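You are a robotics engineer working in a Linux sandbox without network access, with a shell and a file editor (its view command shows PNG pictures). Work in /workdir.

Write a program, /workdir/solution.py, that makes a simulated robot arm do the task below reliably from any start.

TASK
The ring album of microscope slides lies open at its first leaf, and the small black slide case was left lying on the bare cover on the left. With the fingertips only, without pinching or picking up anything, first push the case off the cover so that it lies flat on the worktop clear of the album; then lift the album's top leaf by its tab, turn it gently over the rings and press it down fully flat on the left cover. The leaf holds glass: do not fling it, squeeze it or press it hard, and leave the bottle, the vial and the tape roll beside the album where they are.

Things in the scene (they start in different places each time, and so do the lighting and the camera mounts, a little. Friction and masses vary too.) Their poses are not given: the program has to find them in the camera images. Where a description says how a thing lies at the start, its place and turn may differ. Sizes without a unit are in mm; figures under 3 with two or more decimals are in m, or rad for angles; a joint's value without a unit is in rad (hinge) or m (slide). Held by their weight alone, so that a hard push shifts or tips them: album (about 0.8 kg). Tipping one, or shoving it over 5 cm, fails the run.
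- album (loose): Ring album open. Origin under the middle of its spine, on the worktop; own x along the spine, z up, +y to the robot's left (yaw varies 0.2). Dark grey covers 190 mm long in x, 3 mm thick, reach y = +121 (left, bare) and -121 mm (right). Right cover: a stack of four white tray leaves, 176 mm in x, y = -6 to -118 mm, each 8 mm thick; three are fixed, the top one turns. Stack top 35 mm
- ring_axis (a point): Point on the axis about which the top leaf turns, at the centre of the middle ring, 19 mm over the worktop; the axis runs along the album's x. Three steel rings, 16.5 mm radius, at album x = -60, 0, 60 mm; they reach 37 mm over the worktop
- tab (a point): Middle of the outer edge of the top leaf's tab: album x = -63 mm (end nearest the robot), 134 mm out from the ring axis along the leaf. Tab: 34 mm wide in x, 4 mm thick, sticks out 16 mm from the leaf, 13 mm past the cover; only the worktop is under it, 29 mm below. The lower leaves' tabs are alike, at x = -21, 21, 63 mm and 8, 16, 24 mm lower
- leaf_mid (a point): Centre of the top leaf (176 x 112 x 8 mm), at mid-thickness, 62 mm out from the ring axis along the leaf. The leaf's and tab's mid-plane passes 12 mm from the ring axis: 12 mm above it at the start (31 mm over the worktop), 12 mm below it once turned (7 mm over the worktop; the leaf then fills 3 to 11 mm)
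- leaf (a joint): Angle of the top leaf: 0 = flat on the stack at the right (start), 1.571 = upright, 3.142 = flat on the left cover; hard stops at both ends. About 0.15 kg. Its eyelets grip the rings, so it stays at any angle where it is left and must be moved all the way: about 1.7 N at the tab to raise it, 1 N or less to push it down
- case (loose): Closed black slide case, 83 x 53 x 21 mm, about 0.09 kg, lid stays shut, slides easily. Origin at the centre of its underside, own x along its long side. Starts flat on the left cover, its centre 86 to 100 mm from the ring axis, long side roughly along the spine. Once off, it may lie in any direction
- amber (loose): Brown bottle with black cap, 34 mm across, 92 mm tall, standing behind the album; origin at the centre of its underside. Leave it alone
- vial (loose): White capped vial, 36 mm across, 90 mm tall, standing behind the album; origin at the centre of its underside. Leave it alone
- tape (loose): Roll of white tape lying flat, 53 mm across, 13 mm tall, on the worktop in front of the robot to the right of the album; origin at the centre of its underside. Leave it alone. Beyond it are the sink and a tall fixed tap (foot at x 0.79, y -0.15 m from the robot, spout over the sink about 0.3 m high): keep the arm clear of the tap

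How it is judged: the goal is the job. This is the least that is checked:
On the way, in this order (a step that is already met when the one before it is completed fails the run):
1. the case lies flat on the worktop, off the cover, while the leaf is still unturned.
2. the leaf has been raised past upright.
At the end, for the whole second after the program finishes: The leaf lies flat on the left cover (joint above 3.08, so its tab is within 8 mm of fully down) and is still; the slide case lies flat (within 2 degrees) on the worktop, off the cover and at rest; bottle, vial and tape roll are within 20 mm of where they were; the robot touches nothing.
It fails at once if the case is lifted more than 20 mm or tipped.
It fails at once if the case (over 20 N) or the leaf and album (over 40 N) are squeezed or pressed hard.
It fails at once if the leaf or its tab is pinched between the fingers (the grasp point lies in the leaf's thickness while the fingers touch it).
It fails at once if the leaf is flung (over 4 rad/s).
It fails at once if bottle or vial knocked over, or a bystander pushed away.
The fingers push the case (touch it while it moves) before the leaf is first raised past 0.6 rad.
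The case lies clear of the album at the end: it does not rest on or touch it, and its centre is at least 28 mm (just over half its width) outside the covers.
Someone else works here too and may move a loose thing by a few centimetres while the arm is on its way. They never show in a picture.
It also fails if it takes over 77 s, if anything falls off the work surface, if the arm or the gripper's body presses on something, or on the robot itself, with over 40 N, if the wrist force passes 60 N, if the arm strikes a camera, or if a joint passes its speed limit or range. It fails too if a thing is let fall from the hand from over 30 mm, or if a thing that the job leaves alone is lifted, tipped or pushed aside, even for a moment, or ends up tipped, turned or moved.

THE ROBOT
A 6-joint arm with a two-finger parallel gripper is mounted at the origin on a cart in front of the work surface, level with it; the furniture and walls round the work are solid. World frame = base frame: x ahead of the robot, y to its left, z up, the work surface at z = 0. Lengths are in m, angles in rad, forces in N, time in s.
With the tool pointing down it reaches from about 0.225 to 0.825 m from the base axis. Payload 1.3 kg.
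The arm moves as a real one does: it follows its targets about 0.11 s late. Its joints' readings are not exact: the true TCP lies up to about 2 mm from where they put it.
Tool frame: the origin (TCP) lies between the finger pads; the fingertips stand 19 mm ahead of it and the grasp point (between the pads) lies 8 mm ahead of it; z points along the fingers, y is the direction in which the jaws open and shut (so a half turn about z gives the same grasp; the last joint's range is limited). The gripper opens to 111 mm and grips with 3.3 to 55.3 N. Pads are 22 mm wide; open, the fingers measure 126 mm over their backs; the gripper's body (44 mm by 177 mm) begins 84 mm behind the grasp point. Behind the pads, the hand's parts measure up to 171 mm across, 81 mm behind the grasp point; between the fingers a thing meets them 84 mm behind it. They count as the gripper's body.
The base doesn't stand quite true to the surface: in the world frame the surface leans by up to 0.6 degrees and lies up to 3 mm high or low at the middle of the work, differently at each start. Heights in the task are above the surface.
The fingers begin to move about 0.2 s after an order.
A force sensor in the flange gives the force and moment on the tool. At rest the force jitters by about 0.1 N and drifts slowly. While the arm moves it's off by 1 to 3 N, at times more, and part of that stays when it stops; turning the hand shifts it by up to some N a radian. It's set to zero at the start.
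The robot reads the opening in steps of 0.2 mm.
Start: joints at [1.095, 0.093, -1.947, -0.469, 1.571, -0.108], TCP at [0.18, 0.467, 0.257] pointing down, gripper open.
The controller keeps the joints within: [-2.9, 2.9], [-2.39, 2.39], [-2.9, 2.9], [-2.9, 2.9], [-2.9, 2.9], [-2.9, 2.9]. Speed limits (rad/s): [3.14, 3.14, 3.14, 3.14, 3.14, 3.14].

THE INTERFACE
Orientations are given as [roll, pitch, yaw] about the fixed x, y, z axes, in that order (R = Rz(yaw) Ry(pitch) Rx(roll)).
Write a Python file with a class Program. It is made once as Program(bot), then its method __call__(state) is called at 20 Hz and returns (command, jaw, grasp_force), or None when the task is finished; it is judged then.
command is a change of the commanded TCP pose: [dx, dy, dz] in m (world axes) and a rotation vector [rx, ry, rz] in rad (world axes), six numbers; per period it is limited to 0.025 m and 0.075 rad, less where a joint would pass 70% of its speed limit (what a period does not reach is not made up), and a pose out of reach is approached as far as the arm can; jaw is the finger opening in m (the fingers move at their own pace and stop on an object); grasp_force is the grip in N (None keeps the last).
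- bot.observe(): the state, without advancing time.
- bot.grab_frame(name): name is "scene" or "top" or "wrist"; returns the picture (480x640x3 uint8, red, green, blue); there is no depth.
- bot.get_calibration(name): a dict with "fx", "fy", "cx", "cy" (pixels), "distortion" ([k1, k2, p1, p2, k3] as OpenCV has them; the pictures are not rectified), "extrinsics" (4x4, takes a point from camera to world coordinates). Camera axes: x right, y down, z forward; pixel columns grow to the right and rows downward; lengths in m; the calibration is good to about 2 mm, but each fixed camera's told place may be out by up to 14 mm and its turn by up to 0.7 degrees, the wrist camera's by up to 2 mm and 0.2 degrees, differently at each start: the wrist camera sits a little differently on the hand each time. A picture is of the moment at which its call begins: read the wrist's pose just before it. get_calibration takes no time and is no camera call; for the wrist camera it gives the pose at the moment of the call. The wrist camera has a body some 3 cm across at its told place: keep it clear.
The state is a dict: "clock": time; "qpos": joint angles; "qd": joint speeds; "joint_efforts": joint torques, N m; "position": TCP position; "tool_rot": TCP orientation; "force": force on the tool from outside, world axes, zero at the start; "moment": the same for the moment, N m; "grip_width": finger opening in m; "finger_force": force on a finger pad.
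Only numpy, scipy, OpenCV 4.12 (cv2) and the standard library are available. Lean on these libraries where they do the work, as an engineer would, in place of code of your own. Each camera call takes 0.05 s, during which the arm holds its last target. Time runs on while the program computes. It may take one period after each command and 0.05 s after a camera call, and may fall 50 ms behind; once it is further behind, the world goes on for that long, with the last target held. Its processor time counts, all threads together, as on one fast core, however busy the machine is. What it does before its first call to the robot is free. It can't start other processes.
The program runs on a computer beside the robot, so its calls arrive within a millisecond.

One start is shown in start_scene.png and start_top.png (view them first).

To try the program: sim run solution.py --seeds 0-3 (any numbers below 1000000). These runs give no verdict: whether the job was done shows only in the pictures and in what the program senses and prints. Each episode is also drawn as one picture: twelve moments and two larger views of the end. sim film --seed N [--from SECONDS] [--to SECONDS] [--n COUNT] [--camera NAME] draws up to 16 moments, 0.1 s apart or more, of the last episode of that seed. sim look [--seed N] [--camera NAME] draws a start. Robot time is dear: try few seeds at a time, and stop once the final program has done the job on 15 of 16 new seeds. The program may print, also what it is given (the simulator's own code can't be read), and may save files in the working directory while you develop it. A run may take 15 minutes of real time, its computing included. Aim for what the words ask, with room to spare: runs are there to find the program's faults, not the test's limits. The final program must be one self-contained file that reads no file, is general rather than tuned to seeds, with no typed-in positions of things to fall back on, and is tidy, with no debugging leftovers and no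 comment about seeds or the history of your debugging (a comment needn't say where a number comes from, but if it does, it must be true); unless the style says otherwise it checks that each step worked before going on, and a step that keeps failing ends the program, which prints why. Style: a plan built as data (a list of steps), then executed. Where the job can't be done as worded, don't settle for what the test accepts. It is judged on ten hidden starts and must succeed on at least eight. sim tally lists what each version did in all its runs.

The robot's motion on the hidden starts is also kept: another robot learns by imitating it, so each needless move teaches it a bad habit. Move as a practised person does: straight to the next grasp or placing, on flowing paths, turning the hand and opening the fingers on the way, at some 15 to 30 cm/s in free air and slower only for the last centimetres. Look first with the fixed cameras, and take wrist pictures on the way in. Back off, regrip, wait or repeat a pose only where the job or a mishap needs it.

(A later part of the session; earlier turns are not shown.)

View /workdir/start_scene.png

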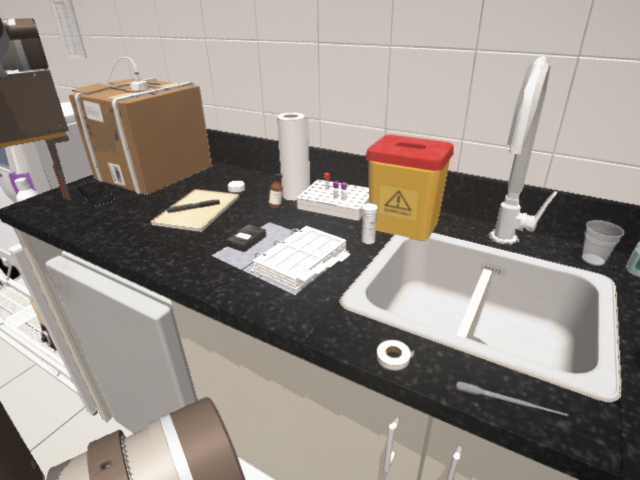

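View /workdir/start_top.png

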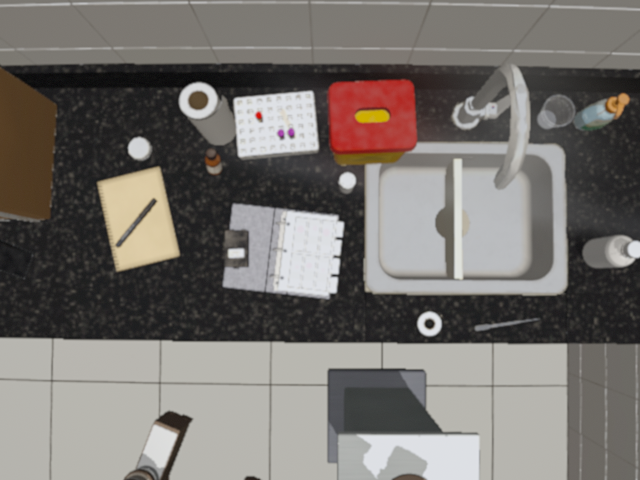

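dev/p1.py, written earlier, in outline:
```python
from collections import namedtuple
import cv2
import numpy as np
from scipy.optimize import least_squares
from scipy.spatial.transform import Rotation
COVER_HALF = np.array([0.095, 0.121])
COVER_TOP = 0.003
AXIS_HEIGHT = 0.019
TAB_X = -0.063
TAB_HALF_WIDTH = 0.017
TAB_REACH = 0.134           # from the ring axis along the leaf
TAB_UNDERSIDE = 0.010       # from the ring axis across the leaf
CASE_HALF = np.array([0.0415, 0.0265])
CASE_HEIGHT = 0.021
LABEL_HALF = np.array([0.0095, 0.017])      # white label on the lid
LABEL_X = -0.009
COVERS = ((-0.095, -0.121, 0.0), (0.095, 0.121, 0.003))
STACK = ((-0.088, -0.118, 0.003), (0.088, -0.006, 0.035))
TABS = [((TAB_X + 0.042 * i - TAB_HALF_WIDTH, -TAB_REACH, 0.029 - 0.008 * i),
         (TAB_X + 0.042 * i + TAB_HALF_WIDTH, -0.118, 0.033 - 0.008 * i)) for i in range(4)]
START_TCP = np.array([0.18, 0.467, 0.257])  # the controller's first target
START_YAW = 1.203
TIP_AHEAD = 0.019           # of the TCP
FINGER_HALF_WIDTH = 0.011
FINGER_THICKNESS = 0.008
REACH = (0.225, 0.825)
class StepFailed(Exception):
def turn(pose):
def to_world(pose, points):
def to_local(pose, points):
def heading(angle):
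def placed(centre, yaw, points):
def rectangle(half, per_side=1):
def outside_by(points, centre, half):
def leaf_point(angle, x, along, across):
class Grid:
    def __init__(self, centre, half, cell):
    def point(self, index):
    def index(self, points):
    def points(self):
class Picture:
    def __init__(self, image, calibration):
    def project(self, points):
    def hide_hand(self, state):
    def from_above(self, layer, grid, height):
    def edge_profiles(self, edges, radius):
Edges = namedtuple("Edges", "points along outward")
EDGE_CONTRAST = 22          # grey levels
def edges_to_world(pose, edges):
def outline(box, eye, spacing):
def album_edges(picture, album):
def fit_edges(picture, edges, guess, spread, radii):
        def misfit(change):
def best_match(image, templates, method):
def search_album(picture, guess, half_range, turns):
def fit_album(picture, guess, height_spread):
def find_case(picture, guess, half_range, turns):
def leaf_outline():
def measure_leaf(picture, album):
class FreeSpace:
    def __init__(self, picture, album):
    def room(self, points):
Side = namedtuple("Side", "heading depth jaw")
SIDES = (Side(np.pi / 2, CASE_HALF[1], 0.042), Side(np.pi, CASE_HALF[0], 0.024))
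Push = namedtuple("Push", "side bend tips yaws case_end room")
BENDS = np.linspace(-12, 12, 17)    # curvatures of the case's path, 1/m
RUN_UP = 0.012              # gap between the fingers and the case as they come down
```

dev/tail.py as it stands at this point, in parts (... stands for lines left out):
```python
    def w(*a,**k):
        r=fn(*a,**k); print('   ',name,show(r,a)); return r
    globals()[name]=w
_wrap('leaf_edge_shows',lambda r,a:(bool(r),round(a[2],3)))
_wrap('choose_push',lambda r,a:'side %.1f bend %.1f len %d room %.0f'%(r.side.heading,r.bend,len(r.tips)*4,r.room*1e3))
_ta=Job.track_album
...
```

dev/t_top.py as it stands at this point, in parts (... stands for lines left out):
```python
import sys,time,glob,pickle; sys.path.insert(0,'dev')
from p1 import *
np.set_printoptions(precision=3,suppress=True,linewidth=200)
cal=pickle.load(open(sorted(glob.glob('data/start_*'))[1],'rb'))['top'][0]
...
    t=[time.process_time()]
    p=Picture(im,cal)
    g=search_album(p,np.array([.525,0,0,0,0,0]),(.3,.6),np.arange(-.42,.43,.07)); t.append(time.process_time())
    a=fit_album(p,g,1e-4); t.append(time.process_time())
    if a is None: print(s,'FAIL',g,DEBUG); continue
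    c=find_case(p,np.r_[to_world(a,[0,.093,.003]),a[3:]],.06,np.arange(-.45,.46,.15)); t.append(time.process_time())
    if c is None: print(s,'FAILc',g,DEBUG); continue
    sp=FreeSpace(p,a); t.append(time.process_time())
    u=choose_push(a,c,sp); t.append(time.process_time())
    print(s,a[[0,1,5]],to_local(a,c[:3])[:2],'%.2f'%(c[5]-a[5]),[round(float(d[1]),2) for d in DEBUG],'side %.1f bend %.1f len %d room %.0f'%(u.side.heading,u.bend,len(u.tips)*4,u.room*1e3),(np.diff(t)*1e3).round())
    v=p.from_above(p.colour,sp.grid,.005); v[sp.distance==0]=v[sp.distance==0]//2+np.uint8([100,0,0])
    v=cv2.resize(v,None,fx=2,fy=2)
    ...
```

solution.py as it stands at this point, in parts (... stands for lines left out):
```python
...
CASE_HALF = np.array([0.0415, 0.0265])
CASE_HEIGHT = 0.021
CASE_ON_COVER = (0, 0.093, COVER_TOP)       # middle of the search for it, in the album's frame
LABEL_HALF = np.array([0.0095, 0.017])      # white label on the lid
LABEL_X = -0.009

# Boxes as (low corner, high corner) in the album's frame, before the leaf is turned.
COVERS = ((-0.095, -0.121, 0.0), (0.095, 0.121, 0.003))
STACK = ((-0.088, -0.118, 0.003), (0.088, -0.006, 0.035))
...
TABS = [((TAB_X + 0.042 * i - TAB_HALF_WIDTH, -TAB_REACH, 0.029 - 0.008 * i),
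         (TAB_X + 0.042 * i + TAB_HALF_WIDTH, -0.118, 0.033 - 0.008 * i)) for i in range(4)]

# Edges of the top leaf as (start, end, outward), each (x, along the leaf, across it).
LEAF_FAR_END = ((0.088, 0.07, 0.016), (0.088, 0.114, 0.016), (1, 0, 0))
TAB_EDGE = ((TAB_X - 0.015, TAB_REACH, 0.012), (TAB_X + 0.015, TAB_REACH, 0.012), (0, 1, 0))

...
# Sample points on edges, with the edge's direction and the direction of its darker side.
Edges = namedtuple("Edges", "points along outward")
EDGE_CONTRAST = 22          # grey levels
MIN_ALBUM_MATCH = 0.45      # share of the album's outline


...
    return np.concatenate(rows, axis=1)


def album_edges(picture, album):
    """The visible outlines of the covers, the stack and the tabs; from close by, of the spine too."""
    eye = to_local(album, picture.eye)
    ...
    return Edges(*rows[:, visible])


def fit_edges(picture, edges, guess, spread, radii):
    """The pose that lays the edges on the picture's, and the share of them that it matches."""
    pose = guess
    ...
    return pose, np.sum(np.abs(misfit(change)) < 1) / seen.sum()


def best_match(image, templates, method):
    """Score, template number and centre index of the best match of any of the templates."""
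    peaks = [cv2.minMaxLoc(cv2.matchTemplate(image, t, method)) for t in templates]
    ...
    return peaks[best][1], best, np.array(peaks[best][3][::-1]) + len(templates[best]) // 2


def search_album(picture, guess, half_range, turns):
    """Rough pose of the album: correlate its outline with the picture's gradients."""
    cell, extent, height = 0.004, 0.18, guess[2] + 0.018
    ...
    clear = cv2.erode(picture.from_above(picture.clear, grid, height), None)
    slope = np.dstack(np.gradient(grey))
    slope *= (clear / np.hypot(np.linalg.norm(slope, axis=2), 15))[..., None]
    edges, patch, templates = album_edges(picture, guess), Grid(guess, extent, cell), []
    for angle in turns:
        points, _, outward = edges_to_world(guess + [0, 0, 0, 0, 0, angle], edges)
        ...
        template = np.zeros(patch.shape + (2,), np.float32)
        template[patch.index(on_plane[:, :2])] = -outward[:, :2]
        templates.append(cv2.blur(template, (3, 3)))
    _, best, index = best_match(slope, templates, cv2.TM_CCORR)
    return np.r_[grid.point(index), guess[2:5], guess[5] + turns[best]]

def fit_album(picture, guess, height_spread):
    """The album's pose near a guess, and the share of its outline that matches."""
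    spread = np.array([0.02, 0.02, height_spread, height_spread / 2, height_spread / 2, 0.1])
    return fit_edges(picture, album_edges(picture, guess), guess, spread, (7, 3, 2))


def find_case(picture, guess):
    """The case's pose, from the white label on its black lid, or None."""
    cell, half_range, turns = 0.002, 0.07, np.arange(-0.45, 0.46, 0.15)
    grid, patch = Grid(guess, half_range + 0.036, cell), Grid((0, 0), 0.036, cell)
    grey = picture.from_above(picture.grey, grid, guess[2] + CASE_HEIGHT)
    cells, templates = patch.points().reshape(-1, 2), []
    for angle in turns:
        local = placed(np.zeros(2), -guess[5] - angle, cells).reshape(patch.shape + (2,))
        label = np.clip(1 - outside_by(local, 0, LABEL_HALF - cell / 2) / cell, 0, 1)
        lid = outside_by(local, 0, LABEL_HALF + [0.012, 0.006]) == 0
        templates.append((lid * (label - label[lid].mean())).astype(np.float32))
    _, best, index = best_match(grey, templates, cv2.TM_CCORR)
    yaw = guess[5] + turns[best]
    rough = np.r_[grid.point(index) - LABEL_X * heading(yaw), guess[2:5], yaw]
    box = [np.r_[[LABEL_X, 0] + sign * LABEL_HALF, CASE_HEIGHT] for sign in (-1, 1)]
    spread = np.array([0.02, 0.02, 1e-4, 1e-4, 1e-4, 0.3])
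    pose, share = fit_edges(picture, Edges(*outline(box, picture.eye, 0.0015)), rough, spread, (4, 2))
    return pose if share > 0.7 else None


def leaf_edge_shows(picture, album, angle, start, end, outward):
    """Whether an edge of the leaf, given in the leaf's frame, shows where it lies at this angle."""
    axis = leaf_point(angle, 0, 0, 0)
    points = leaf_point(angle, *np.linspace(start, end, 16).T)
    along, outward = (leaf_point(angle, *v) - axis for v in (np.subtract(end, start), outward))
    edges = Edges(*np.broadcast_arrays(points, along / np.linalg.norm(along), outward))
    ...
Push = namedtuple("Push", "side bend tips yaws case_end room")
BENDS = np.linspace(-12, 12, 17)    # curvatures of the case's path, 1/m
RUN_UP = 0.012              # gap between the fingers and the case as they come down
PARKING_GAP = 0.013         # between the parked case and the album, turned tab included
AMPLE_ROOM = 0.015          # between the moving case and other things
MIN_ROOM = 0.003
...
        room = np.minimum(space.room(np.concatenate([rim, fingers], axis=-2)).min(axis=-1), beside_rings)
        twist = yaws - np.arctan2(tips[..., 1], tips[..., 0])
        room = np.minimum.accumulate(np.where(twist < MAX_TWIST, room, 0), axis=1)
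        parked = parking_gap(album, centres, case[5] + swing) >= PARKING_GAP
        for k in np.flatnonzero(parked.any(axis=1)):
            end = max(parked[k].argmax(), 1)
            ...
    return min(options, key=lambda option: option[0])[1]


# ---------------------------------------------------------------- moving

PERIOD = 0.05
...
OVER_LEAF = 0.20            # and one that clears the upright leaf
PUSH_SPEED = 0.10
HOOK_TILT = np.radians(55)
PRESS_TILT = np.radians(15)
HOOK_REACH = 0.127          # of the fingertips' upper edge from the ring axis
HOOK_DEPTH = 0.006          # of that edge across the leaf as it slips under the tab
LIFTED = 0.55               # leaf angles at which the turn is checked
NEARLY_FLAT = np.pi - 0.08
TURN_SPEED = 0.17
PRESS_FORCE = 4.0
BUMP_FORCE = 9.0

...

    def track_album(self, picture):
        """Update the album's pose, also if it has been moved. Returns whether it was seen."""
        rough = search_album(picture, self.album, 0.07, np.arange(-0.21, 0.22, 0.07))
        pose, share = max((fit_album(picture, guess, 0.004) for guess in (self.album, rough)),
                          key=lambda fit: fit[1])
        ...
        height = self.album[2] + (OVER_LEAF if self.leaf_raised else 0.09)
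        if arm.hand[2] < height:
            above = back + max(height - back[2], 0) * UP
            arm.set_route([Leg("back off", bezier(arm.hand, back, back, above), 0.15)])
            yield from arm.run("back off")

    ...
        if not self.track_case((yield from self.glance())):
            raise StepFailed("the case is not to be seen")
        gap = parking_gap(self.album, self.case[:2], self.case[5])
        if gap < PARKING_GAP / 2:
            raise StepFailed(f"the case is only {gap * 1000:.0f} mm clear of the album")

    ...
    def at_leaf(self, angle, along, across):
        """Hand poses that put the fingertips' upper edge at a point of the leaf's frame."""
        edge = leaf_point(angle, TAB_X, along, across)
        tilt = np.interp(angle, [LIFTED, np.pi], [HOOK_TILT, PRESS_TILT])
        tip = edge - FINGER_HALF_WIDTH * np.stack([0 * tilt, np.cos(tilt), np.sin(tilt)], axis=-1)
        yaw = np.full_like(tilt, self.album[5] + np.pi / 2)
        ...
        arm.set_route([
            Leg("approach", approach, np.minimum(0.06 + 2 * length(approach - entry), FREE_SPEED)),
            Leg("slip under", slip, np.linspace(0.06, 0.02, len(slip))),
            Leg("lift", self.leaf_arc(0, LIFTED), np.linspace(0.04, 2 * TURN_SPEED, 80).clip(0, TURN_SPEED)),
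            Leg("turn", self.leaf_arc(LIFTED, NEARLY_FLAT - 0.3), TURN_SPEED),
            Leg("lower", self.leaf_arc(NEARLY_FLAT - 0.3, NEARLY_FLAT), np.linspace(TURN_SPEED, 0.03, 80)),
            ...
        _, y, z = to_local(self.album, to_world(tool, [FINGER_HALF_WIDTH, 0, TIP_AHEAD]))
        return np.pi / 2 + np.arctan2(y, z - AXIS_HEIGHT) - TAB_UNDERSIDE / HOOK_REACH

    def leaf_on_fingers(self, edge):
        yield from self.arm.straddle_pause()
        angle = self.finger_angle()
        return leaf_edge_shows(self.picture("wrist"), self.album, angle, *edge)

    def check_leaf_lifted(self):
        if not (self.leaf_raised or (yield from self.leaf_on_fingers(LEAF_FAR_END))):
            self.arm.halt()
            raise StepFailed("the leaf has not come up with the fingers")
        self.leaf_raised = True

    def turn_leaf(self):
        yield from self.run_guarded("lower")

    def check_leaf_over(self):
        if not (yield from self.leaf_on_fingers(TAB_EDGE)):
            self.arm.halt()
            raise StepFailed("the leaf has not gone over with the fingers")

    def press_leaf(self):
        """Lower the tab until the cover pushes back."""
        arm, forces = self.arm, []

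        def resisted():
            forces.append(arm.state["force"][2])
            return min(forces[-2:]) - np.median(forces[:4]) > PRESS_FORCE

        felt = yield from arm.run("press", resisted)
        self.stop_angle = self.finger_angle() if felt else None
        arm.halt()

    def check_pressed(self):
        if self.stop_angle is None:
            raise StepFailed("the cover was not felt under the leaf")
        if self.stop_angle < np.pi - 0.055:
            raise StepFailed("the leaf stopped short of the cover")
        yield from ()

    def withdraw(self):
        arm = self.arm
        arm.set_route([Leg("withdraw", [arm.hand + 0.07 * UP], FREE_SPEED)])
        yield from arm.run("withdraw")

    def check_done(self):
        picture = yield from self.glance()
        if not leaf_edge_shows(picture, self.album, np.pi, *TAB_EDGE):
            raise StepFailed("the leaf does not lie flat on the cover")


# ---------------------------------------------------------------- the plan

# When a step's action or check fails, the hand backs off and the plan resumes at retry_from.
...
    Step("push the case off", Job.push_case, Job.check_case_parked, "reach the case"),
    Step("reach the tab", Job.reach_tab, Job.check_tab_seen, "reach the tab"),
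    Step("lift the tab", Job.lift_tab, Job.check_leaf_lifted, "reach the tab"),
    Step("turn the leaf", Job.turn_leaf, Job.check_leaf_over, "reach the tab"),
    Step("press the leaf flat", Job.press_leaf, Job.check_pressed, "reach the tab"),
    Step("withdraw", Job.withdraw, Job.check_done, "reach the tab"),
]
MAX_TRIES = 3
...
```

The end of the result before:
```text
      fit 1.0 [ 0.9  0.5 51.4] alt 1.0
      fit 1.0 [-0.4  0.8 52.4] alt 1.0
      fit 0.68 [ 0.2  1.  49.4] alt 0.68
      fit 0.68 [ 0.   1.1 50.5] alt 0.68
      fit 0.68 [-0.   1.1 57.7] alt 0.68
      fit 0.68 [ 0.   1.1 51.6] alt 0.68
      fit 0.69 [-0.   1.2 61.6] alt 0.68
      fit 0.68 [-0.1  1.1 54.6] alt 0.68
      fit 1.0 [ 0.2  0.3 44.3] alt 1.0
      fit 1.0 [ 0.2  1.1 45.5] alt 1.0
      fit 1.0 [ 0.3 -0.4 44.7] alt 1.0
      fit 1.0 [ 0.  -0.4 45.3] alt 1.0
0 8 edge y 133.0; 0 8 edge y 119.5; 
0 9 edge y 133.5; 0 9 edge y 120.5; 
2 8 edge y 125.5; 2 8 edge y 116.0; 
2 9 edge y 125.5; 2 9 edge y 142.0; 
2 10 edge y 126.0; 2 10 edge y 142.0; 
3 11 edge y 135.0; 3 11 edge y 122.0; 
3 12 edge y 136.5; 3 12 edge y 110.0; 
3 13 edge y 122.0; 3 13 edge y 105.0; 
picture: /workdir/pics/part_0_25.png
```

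```bash
cd /workdir; cat > dev/a.py <<'E'
import sys,pickle,glob,cv2,numpy as np
sys.path.insert(0,'.')
import solution as S
from solution import *
np.set_printoptions(precision=1,suppress=True,linewidth=200)
F=sorted(glob.glob('data/run_*')); out=[]
for k,i in ((0,8),(2,8),(2,9),(3,11)):
    L=pickle.load(open(F[k],'rb')); a=L['ticks'][-1][4]
    n,st,cal,im,_=L['pics'][i]; p=Picture(im,cal); v=p.colour.copy()
    def pl(P,c): cv2.polylines(v,[p.project(to_world(a,P)).round().astype(np.int32)],True,c)
    pl(np.c_[rectangle(COVER_HALF*[1,.3])+[0,.121*.7],[.003]*4],(255,0,0))
    pl(leaf_point(3.055,np.array([-.08,-.08,-.046,-.046]),np.array([.118,.134,.134,.118]),.01),(0,255,0))
    out.append(cv2.resize(v[130:380,200:640],None,fx=2,fy=2)[...,::-1])
cv2.imwrite('pics/m.png',np.vstack([np.hstack(out[:2]),np.hstack(out[2:])]))
for k in range(4):
  L=pickle.load(open(F[k],'rb'))
  for j in (2,3):
    n,st,cal,im,_=L['pics'][j]; a=L['pics'][j+1][4]; p=Picture(im,cal)
    c=np.r_[to_world(a,CASE_ON_COVER),a[3:]]
    fe=S.fit_edges; S.fit_edges=lambda *x:(fe(*x)[0],1); c=find_case(p,c); S.fit_edges=fe
    r=[]
    for ax,o in ((0,[0,.013]),(1,[-.003,0])):
        t=np.arange(-.06,.06,.0001); P=np.zeros((len(t),3)); P[:,:2]=o; P[:,ax]=t; P[:,2]=.021
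        g=cv2.remap(p.grey,p.project(to_world(c,P))[None].astype(np.float32),None,1)[0]; d=np.convolve(np.gradient(g),np.ones(9),'same')
        m=np.abs(t-(LABEL_X if ax==0 else 0))<(0.014 if ax==0 else .021)
        r+=[t[m][d[m].argmax()]*1e3,t[m][d[m].argmin()]*1e3]
    print(k,j,np.array(r),r[1]-r[0],r[3]-r[2])
E
python3 dev/a.py
```

View /workdir/pics/m.png

View /workdir/pics/part_0_25.png

```text
0 2 [-18.4   0.2 -17.4  17.1] 18.60000000000053 34.50000000000099
0 3 [-18.2   0.3 -17.3  17.2] 18.500000000000533 34.50000000000099
1 2 [-18.2   0.1 -17.1  17.2] 18.300000000000527 34.30000000000098
1 3 [-18.4  -0.4 -17.1  16.9] 18.000000000000515 34.00000000000097
2 2 [-18.3   0.1 -17.8  17.2] 18.400000000000528 35.000000000001
2 3 [-18.3   0.3 -17.7  17.1] 18.600000000000534 34.800000000001
3 2 [-18.2   0.1 -17.3  17.2] 18.300000000000527 34.50000000000099
3 3 [-18.6  -0.2 -17.2  17.1] 18.400000000000528 34.300000000000985
```

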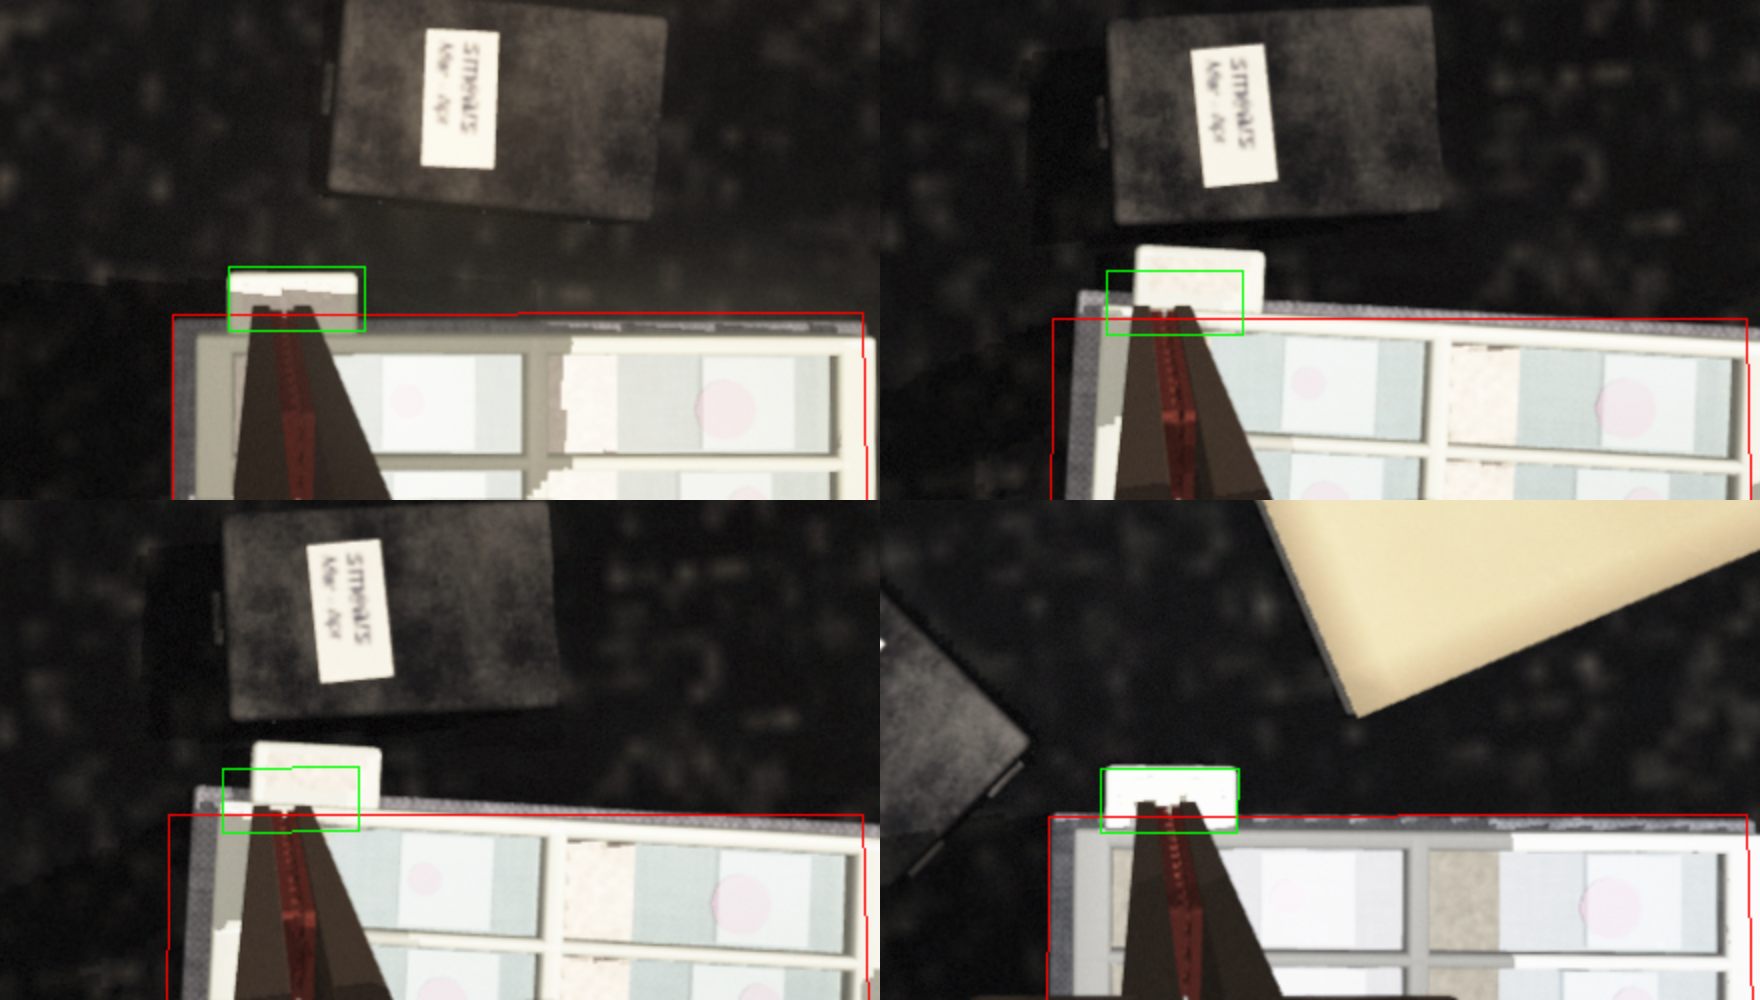

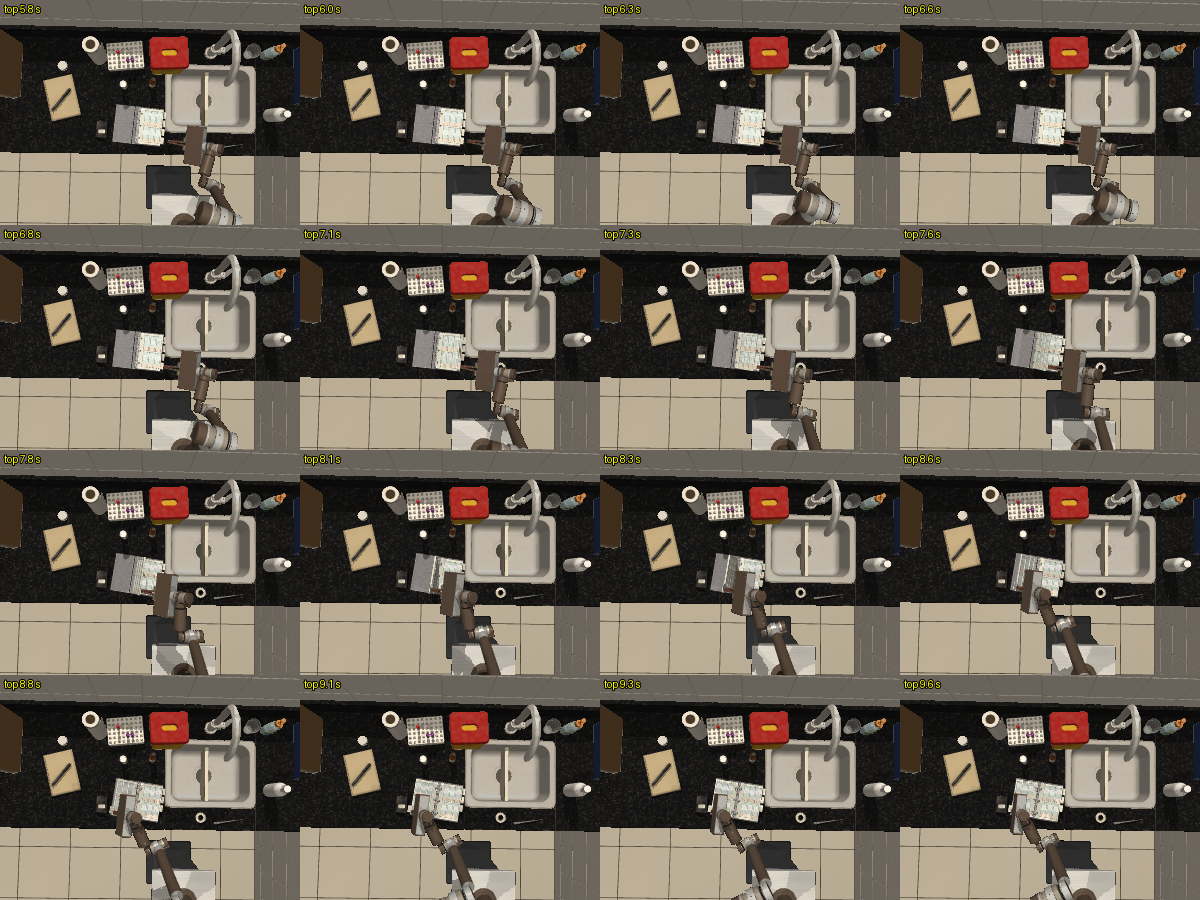

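```bash
cd /workdir; python3 - <<'E'
s=open('solution.py').read()
def rep(a,b):
    global s
    assert s.count(a)==1,(s.count(a),a)
    s=s.replace(a,b)
def between(a,b,new):
    global s
    i=s.index(a); j=s.index(b,i); s=s[:i]+new+s[j:]
rep("LABEL_HALF = np.array([0.0095, 0.017])      # white label on the lid\nLABEL_X = -0.009",
    "LABEL_HALF = np.array([0.0092, 0.0172])     # the white label on its lid\nLABEL_X = -0.009\nLABEL_SKEW = 0.055")
between("def find_case","def leaf_edge_shows",'''def find_case(picture, guess):
    """The case's pose near a guess, from the white label on its black lid, or None."""
    cell, extent = 0.002, 0.036
    yaws = guess[5] + LABEL_SKEW + np.arange(-0.45, 0.46, 0.15)
    grid, patch = Grid(guess, SEARCH_RANGE + extent, cell), Grid((0, 0), extent, cell)
    grey = picture.from_above(picture.grey, grid, guess[2] + CASE_HEIGHT)
    cells, templates = patch.points().reshape(-1, 2), []
    for yaw in yaws:
        local = placed(np.zeros(2), -yaw, cells).reshape(patch.shape + (2,))
        white = np.clip(1 - outside_by(local, 0, LABEL_HALF - cell / 2) / cell, 0, 1)
        lid = outside_by(local, 0, LABEL_HALF + [0.012, 0.006]) == 0
        templates.append((lid * (white - white[lid].mean())).astype(np.float32))
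    best, index = best_match(grey, templates)
    rough = np.r_[grid.point(index), guess[2:5], yaws[best]]
    box = (*-LABEL_HALF, CASE_HEIGHT), (*LABEL_HALF, CASE_HEIGHT)
    spread = np.array([0.02, 0.02, 0.001, 1e-4, 1e-4, 0.3])
    label, share = fit_edges(picture, Edges(*outline(box, picture.eye, 0.0015)), rough, spread, (5, 2))
    if share < MIN_LABEL_MATCH:
        return None
    yaw = label[5] - LABEL_SKEW
    return np.r_[label[:2] - LABEL_X * heading(yaw), guess[2:5], yaw]


''')
between("def best_match","def search_album",'''def best_match(image, templates):
    """Which template correlates best with the image, and the index of its centre there."""
    peaks = [cv2.minMaxLoc(cv2.matchTemplate(image, t, cv2.TM_CCORR)) for t in templates]
    best = int(np.argmax([peak[1] for peak in peaks]))
    return best, np.array(peaks[best][3][::-1]) + len(templates[best]) // 2


''')
rep("_, best, index = best_match(slope, templates, cv2.TM_CCORR)","best, index = best_match(slope, templates)")
rep("MIN_ALBUM_MATCH = 0.45      # share of the album's outline","MIN_ALBUM_MATCH = 0.45      # shares of an outline that must be found in a picture\nMIN_LABEL_MATCH = 0.6\nSEARCH_RANGE = 0.07         # how far a thing may be from where it was last seen")
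rep("self.album, 0.07, np","self.album, SEARCH_RANGE, np")
# turned model
between("def album_edges","def fit_edges",'''def unhidden(parts, boxes, eye):
    """The points of the outlines that none of the boxes hides from the eye."""
    rows = np.concatenate(parts, axis=1)
    start = rows[0] + 0.001 * rows[2]
    ray = eye - start + 1e-9
    visible = np.ones(len(start), bool)
    for low, high in boxes:
        a, b = (low - start) / ray, (high - start) / ray
        enter, leave = np.minimum(a, b).max(axis=1), np.maximum(a, b).min(axis=1)
        visible &= (leave < enter) | (leave < 0)
    return Edges(*rows[:, visible])


def album_edges(eye):
    """The unturned album's covers, stack and tabs; from close by, also the spine's details."""
    stack = outline(STACK, eye, 0.005)
    on_plate = (stack[2, :, 1] > 0) & (stack[0, :, 2] < AXIS_HEIGHT)
    parts = [outline(COVERS, eye, 0.005), stack[:, ~on_plate]]
    parts += [outline(tab, eye, 0.003) for tab in TABS]
    if eye[2] < 0.6:
        for box, sign in ((LEFT_COVER, -1), (SPINE, 1), (RING_PLATE, 1)):
            rows = outline(box, eye, 0.008)
            parts.append(rows[:, rows[2, :, 1] == sign])
    return unhidden(parts, [STACK] + TABS, eye)


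def turned_album_edges(eye):
    """The left cover with the leaf and its tab lying on it."""
    cover = outline(LEFT_COVER, eye, 0.003)
    return unhidden([cover, outline(TURNED_TAB, eye, 0.001)], [TURNED_LEAF, TURNED_TAB], eye)


''')
rep("album_edges(picture, guess), Grid(guess, extent, cell), []","album_edges(to_local(guess, picture.eye)), Grid(guess, extent, cell), []")
rep("    return fit_edges(picture, album_edges(picture, guess), guess, spread, (7, 3, 2))","    return fit_edges(picture, album_edges(to_local(guess, picture.eye)), guess, spread, (7, 3, 2))")
rep("def find_case(",'''def fit_turned_album(picture, guess):
    """The same with the leaf turned; the album may have crept while the leaf went over."""
    spread = np.array([0.02, 0.02, 0.002, 0.002, 0.002, 0.1])
    return fit_edges(picture, turned_album_edges(to_local(guess, picture.eye)), guess, spread, (24, 10, 4, 2))


def find_case(''')
rep("\n# Edges of the top leaf","TURNED_LEAF = ((-0.088, 0.006, 0.003), (0.088, 0.118, 0.011))\nTURNED_TAB = ((TAB_X - TAB_HALF_WIDTH, 0.118, 0.005), (TAB_X + TAB_HALF_WIDTH, TAB_REACH, 0.009))\n\n# Edges of the top leaf")
rep("in the album's frame, before the leaf is turned.","in the album's frame.")
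# planner
rep("PARKING_GAP = 0.013         # between the parked case and the album, turned tab included","AMPLE_GAP = 0.022           # between the parked case and the album, turned tab included\nMIN_GAP = 0.013")
between("        parked = parking_gap","# ---------------------------------------------------------------- moving",'''        gap = parking_gap(album, centres, case[5] + swing)
        cramped = np.maximum(1 - room / AMPLE_ROOM, 0)
        cost = (travel + 0.04 * np.abs(swing) + 0.1 * cramped + cramped ** 2
                + 3 * np.maximum(AMPLE_GAP - gap, 0) + 10 * ((gap < MIN_GAP) | (travel == 0)))
        if preferred is not None:
            cost += 0.04 * (side != preferred.side) + 0.001 * np.abs(BENDS[:, None] - preferred.bend)
        k, end = np.unravel_index(cost.argmin(), cost.shape)
        case_end = np.r_[centres[k, end], case[2:5], case[5] + swing[k, end]]
        options.append((cost[k, end], Push(side, BENDS[k], tips[k, :end + 1], yaws[k, :end + 1],
                                           case_end, room[k, end])))
    return min(options, key=lambda option: option[0])[1]


''')
rep("if gap < PARKING_GAP / 2:","if gap < MIN_GAP - 0.004:")
# leaf
rep("PRESS_TILT = np.radians(15)","PRESS_TILT = np.radians(-12)    # puts the edge that presses on the tab lowest")
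rep("LIFTED = 0.55               # leaf angles at which the turn is checked","LIFTED = 0.4                # leaf angle at which the lift is checked")
rep("tilt = np.interp(angle, [LIFTED, np.pi], [HOOK_TILT, PRESS_TILT])","share = np.clip((angle - LIFTED) / (NEARLY_FLAT - LIFTED), 0, 1)\n        tilt = HOOK_TILT + (PRESS_TILT - HOOK_TILT) * share ** 2 * (3 - 2 * share)")
rep("np.linspace(0.04, 2 * TURN_SPEED, 80).clip(0, TURN_SPEED)","np.linspace(0.04, 0.12, 80)")
rep("TURN_SPEED = 0.17","TURN_SPEED = 0.19")
between("    def leaf_on_fingers","# ---------------------------------------------------------------- the plan",'''    def check_leaf_lifted(self):
        if not self.leaf_raised:
            yield from self.arm.straddle_pause()
            angle = self.finger_angle()
            if not leaf_edge_shows(self.picture("wrist"), self.album, angle, *LEAF_FAR_END):
                raise StepFailed("the leaf has not come up with the fingers")
        self.leaf_raised = True

    def turn_leaf(self):
        """Carry the leaf over the rings and lower it until the cover pushes back."""
        arm, forces = self.arm, []

        def resisted():
            forces.append(arm.state["force"][2])
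            return min(forces[-2:]) - np.median(forces[:4]) > PRESS_FORCE

        yield from self.run_guarded("lower")
        felt = yield from arm.run("press", resisted)
        self.stop_angle = self.finger_angle() if felt else None
        arm.halt()

    def check_pressed(self):
        if self.stop_angle is None or abs(self.stop_angle - np.pi) > FLAT_TOLERANCE:
            raise StepFailed("the leaf was not felt to stop flat on the cover")
        yield from ()

    def withdraw(self):
        arm = self.arm
        arm.set_route([Leg("withdraw", [arm.hand + 0.08 * UP], FREE_SPEED)])
        yield from arm.run("withdraw")

    def check_done(self):
        picture = yield from self.glance()
        album, share = fit_turned_album(picture, self.album)
        if share > MIN_ALBUM_MATCH:
            self.album = album
        if not leaf_edge_shows(picture, self.album, np.pi, *TAB_EDGE):
            raise StepFailed("the leaf's tab does not show flat beside the cover")
        if self.track_case(picture) and parking_gap(self.album, self.case[:2], self.case[5]) < 0.002:
            raise StepFailed("the case touches the album")


''')
rep("PRESS_FORCE = 4.0","FLAT_TOLERANCE = 0.045\nPRESS_FORCE = 4.0")
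between('    Step("turn the leaf"','    Step("withdraw"','    Step("turn the leaf and press it flat", Job.turn_leaf, Job.check_pressed, "reach the tab"),\n')
rep("bezier(arm.hand, back, back, above), 0.15)","arm.curve_to(above, back - above), 0.15)")
open('solution.py','w').write(s)
t=open('dev/tail.py').read()
t=t.replace("_ta=Job","_wrap('fit_turned_album',lambda r,a:(round(float(r[1]),2),_f(r[0]-a[1])))\n_ta=Job").replace("round(a[2],3)","round(float(a[2]),3)")
open('dev/tail.py','w').write(t)
t=open('dev/t_top.py').read()
t=t.replace("sys.path.insert(0,'dev')","sys.path.insert(0,'.')").replace("from p1 import *","from solution import *\nDEBUG=[]").replace("a=fit_album(p,g,1e-4)","a,sh=fit_album(p,g,1e-4); DEBUG.append((0,sh))").replace(",.06,np.arange(-.45,.46,.15))",")").replace("room %.0f'%(","gap %.0f room %.0f'%(").replace("u.room*1e3)","parking_gap(a,u.case_end[:2],u.case_end[5])*1e3,u.room*1e3)")
open('dev/t_top.py','w').write(t)
E
OMP_NUM_THREADS=1 python3 dev/t_top.py 0 60 | sed 's/\[[^]]*\]$//' | awk '$(NF)<15 || /FAIL/ || /side 3.1/ || $(NF-2)<19'
cat solution.py dev/tail.py > dev/run.py; sim run dev/run.py --seeds 25,36,0
```

```text
0 [ 0.463  0.362 -0.219] [0.02  0.098] 0.02 [0.76] side 3.1 bend -7.5 len 176 gap 22 room 36 
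2 [ 0.506  0.341 -0.162] [0.009 0.093] -0.15 [0.68] side 3.1 bend -4.5 len 172 gap 24 room 21 
5 [ 0.49   0.354 -0.114] [-0.02   0.088] -0.17 [0.62] side 3.1 bend -7.5 len 160 gap 23 room 21 
12 [ 0.522  0.385 -0.194] [-0.006  0.085] -0.16 [0.52] side 3.1 bend -4.5 len 168 gap 24 room 19 
13 [ 0.534  0.33  -0.124] [-0.021  0.099] -0.18 [0.72] side 3.1 bend -3.0 len 140 gap 17 room 15 
15 [ 0.481  0.366 -0.199] [0.007 0.088] -0.04 [0.74] side 3.1 bend -6.0 len 180 gap 22 room 15 
20 [ 0.525  0.326 -0.038] [-0.003  0.085] 0.16 [0.82] side 1.6 bend -3.0 len 92 gap 17 room 12 
21 [ 0.484  0.348 -0.216] [0.009 0.097] -0.16 [0.64] side 3.1 bend -4.5 len 168 gap 23 room 27 
23 [ 0.469  0.362 -0.208] [0.011 0.095] -0.14 [0.83] side 3.1 bend -7.5 len 164 gap 23 room 24 
24 [ 0.545  0.306 -0.068] [0.006 0.093] -0.16 [0.65] side 1.6 bend 1.5 len 76 gap 15 room 15 
26 [ 0.499  0.361 -0.002] [0.019 0.091] -0.13 [0.62] side 3.1 bend -6.0 len 176 gap 21 room 15 
27 [ 0.483  0.369 -0.138] [0.026 0.093] -0.14 [0.69] side 3.1 bend -9.0 len 160 gap 23 room 45 
29 [ 0.469  0.32  -0.138] [-0.017  0.085] -0.01 [0.72] side 1.6 bend -1.5 len 88 gap 13 room 15 
33 [ 0.474  0.308 -0.136] [0.008 0.089] 0.00 [0.7] side 3.1 bend -7.5 len 184 gap 24 room 30 
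36 [ 0.476  0.351 -0.088] [0.013 0.091] 0.14 [0.61] side 3.1 bend -9.0 len 192 gap 23 room 27 
39 [ 0.494  0.319 -0.111] [0.006 0.094] -0.13 [0.6] side 3.1 bend -7.5 len 164 gap 22 room 30 
41 [0.459 0.364 0.029] [0.022 0.089] -0.01 [0.73] side 3.1 bend -9.0 len 176 gap 21 room 15 
43 [0.514 0.325 0.056] [0.007 0.087] -0.14 [0.74] side 3.1 bend -7.5 len 172 gap 23 room 21 
44 [0.515 0.308 0.084] [-0.015  0.096] -0.03 [0.7] side 1.6 bend -3.0 len 80 gap 15 room 15 
49 [ 0.501  0.349 -0.057] [0.011 0.084] 0.17 [0.74] side 3.1 bend -9.0 len 200 gap 24 room 21 
54 [ 0.504  0.38  -0.046] [-0.02   0.088] -0.14 [0.5] side 3.1 bend -9.0 len 160 gap 22 room 30 
seed 25: ran (12.6 s)
  peaks (forces smoothed over 0.04 s; joint_speed as a share of its limit): {'wrist_N': 9.07, 'joint_speed': 0.33}
  printed:
        choose_push side 1.6 bend -1.5 len 100 room 24
        t 1.15 album [0.9, 0.9] d [7.7, 1.8, -2.2, -0.8, 1.1, -10.7]
        case True d [0.3, 1.3, -29.4] gap -58.6
        choose_push side 1.6 bend -1.5 len 96 room 26
        t 1.55 album [0.93, 0.93] d [-0.4, 1.2, 2.0, -0.8, 1.4, 0.1]
        case True d [-0.4, 1.0, -1.8] gap -58.8
        choose_push side 1.6 bend 0.0 len 104 room 25
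        t 1.85 album [0.92, 0.93] d [0.2, 0.2, 0.4, -0.7, 1.4, -0.9]
        case True d [0.2, 0.1, 2.2] gap -58.8
        choose_push side 1.6 bend 0.0 len 104 room 25
        case True d [-4.0, 1.0, 5.9] gap 23.4
        t 5.15 album [0.91, 0.9] d [0.5, 1.8, -1.1, 1.9, 3.9, 1.9]
        t 5.55 album [0.91, 0.91] d [0.6, 1.9, -0.2, -0.9, 0.2, 1.1]
        leaf_edge_shows (True, 0.371)
        fit_turned_album (0.99, [-0.9, -2.5, 1.1, 0.7, 1.1, -36.2])
        leaf_edge_shows (True, 3.142)
        case True d [-0.4, 0.1, 0.3] gap 19.9
    Done: the case is off the cover and the leaf is turned.
    reach the case 1.8s 2.8N; push the case off 2.0s 5.1N; reach the tab 1.6s 2.9N; lift the tab 1.7s 3.4N; turn the leaf and press it flat 3.1s 9.5N; withdraw 0.8s 9.8N
    stop high by mm 2.2 album [494.7, 234.7, -0.0, -0.7, 9.1, -125.5] q6 min -2.02 end err [-0.7, -1.8, -5.0]
    /workdir/data/run_1799215934052.pkl
seed 36: ran (16.72 s, 0.07 s of it while the program computed)
  peaks (forces smoothed over 0.04 s; joint_speed as a share of its limit): {'wrist_N': 7.94, 'joint_speed': 0.43}
  printed:
        choose_push side 3.1 bend -9.0 len 188 room 30
        t 2.02 album [0.83, 0.81] d [5.0, 5.3, 0.9, 0.2, 1.1, -3.7]
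        case True d [0.0, -0.7, -2.2] gap -54.2
        choose_push side 3.1 bend -9.0 len 188 room 30
        t 2.38 album [0.89, 0.89] d [-0.1, 0.4, 0.1, -0.5, 2.6, -0.9]
        case True d [0.3, 0.5, 2.0] gap -54.1
        choose_push side 3.1 bend -9.0 len 188 room 30
        t 2.73 album [0.89, 0.89] d [-0.4, 0.4, 1.3, -0.5, 0.5, 0.8]
        case True d [0.2, 0.2, 0.5] gap -54.2
        choose_push side 3.1 bend -9.0 len 188 room 30
        case True d [-6.0, 1.7, -0.8] gap 25.2
        t 9.18 album [0.92, 0.93] d [1.6, 0.4, -2.1, 1.5, 2.4, -1.4]
        t 9.62 album [0.87, 0.88] d [0.6, 1.3, 0.5, -0.5, 1.6, 0.0]
        leaf_edge_shows (True, 0.405)
        fit_turned_album (0.93, [-0.7, -3.6, -0.7, 0.4, -0.2, -9.5])
        leaf_edge_shows (True, 3.142)
        case True d [-0.5, 0.2, -2.1] gap 28.0
    Done: the case is off the cover and the leaf is turned.
    reach the case 2.7s 4.1N; push the case off 5.2s 2.9N; reach the tab 1.6s 5.1N; lift the tab 1.7s 3.9N; turn the leaf and press it flat 3.2s 9.9N; withdraw 0.8s 10.3N
    stop high by mm 1.3 album [514.2, 356.6, -0.1, 0.5, 8.0, -91.1] q6 min -2.63 end err [-0.6, -1.6, -4.9]
    /workdir/data/run_1799215938539.pkl
seed 0: ran (15.8 s, 0.05 s of it while the program computed)
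  peaks (forces smoothed over 0.04 s; joint_speed as a share of its limit): {'wrist_N': 7.3, 'joint_speed': 0.41}
  printed:
        choose_push side 3.1 bend -6.0 len 176 room 15
        t 1.90 album [0.32, 0.88] d [-8.6, -2.7, 3.9, 0.4, 0.8, 3.6]
        case True d [-0.5, -1.0, 101.2] gap -48.6
        choose_push side 3.1 bend -7.5 len 184 room 24
        t 2.25 album [0.88, 0.88] d [0.3, 1.0, 0.4, 0.5, 0.7, 0.3]
        case True d [0.2, 1.1, -3.8] gap -48.6
        choose_push side 3.1 bend -7.5 len 184 room 24
        t 2.60 album [0.8, 0.8] d [-0.2, 0.8, 1.0, 0.2, 0.1, 0.9]
        case True d [0.2, 0.6, -0.3] gap -48.7
        choose_push side 3.1 bend -7.5 len 184 room 27
        case True d [-0.6, -3.2, -18.2] gap 19.8
        t 8.40 album [0.92, 0.92] d [-1.2, -1.6, -3.6, 3.0, 2.7, 1.4]
        t 8.85 album [0.87, 0.87] d [0.6, 1.5, -0.1, -0.0, 0.9, 0.1]
        leaf_edge_shows (True, 0.381)
        fit_turned_album (0.98, [0.6, 1.5, 2.4, 0.8, 0.2, -18.4])
        leaf_edge_shows (True, 3.142)
        case True d [-0.9, 0.2, -0.4] gap 17.8
    Done: the case is off the cover and the leaf is turned.
    reach the case 2.5s 11.9N; push the case off 4.6s 9.8N; reach the tab 1.6s 9.7N; lift the tab 1.7s 3.4N; turn the leaf and press it flat 3.1s 5.8N; withdraw 0.8s 8.5N
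    stop high by mm 3.4 album [493.5, 369.5, 4.0, 4.9, 5.3, -213.4] q6 min -2.45 end err [-1.1, -0.3, -4.3]
    /workdir/data/run_1799215936659.pkl
seed 0 drawn, picture: /workdir/pics/film_10_0.png
seed 25 drawn, picture: /workdir/pics/film_10_25.png
seed 36 drawn, picture: /workdir/pics/film_10_36.png
3 run
```

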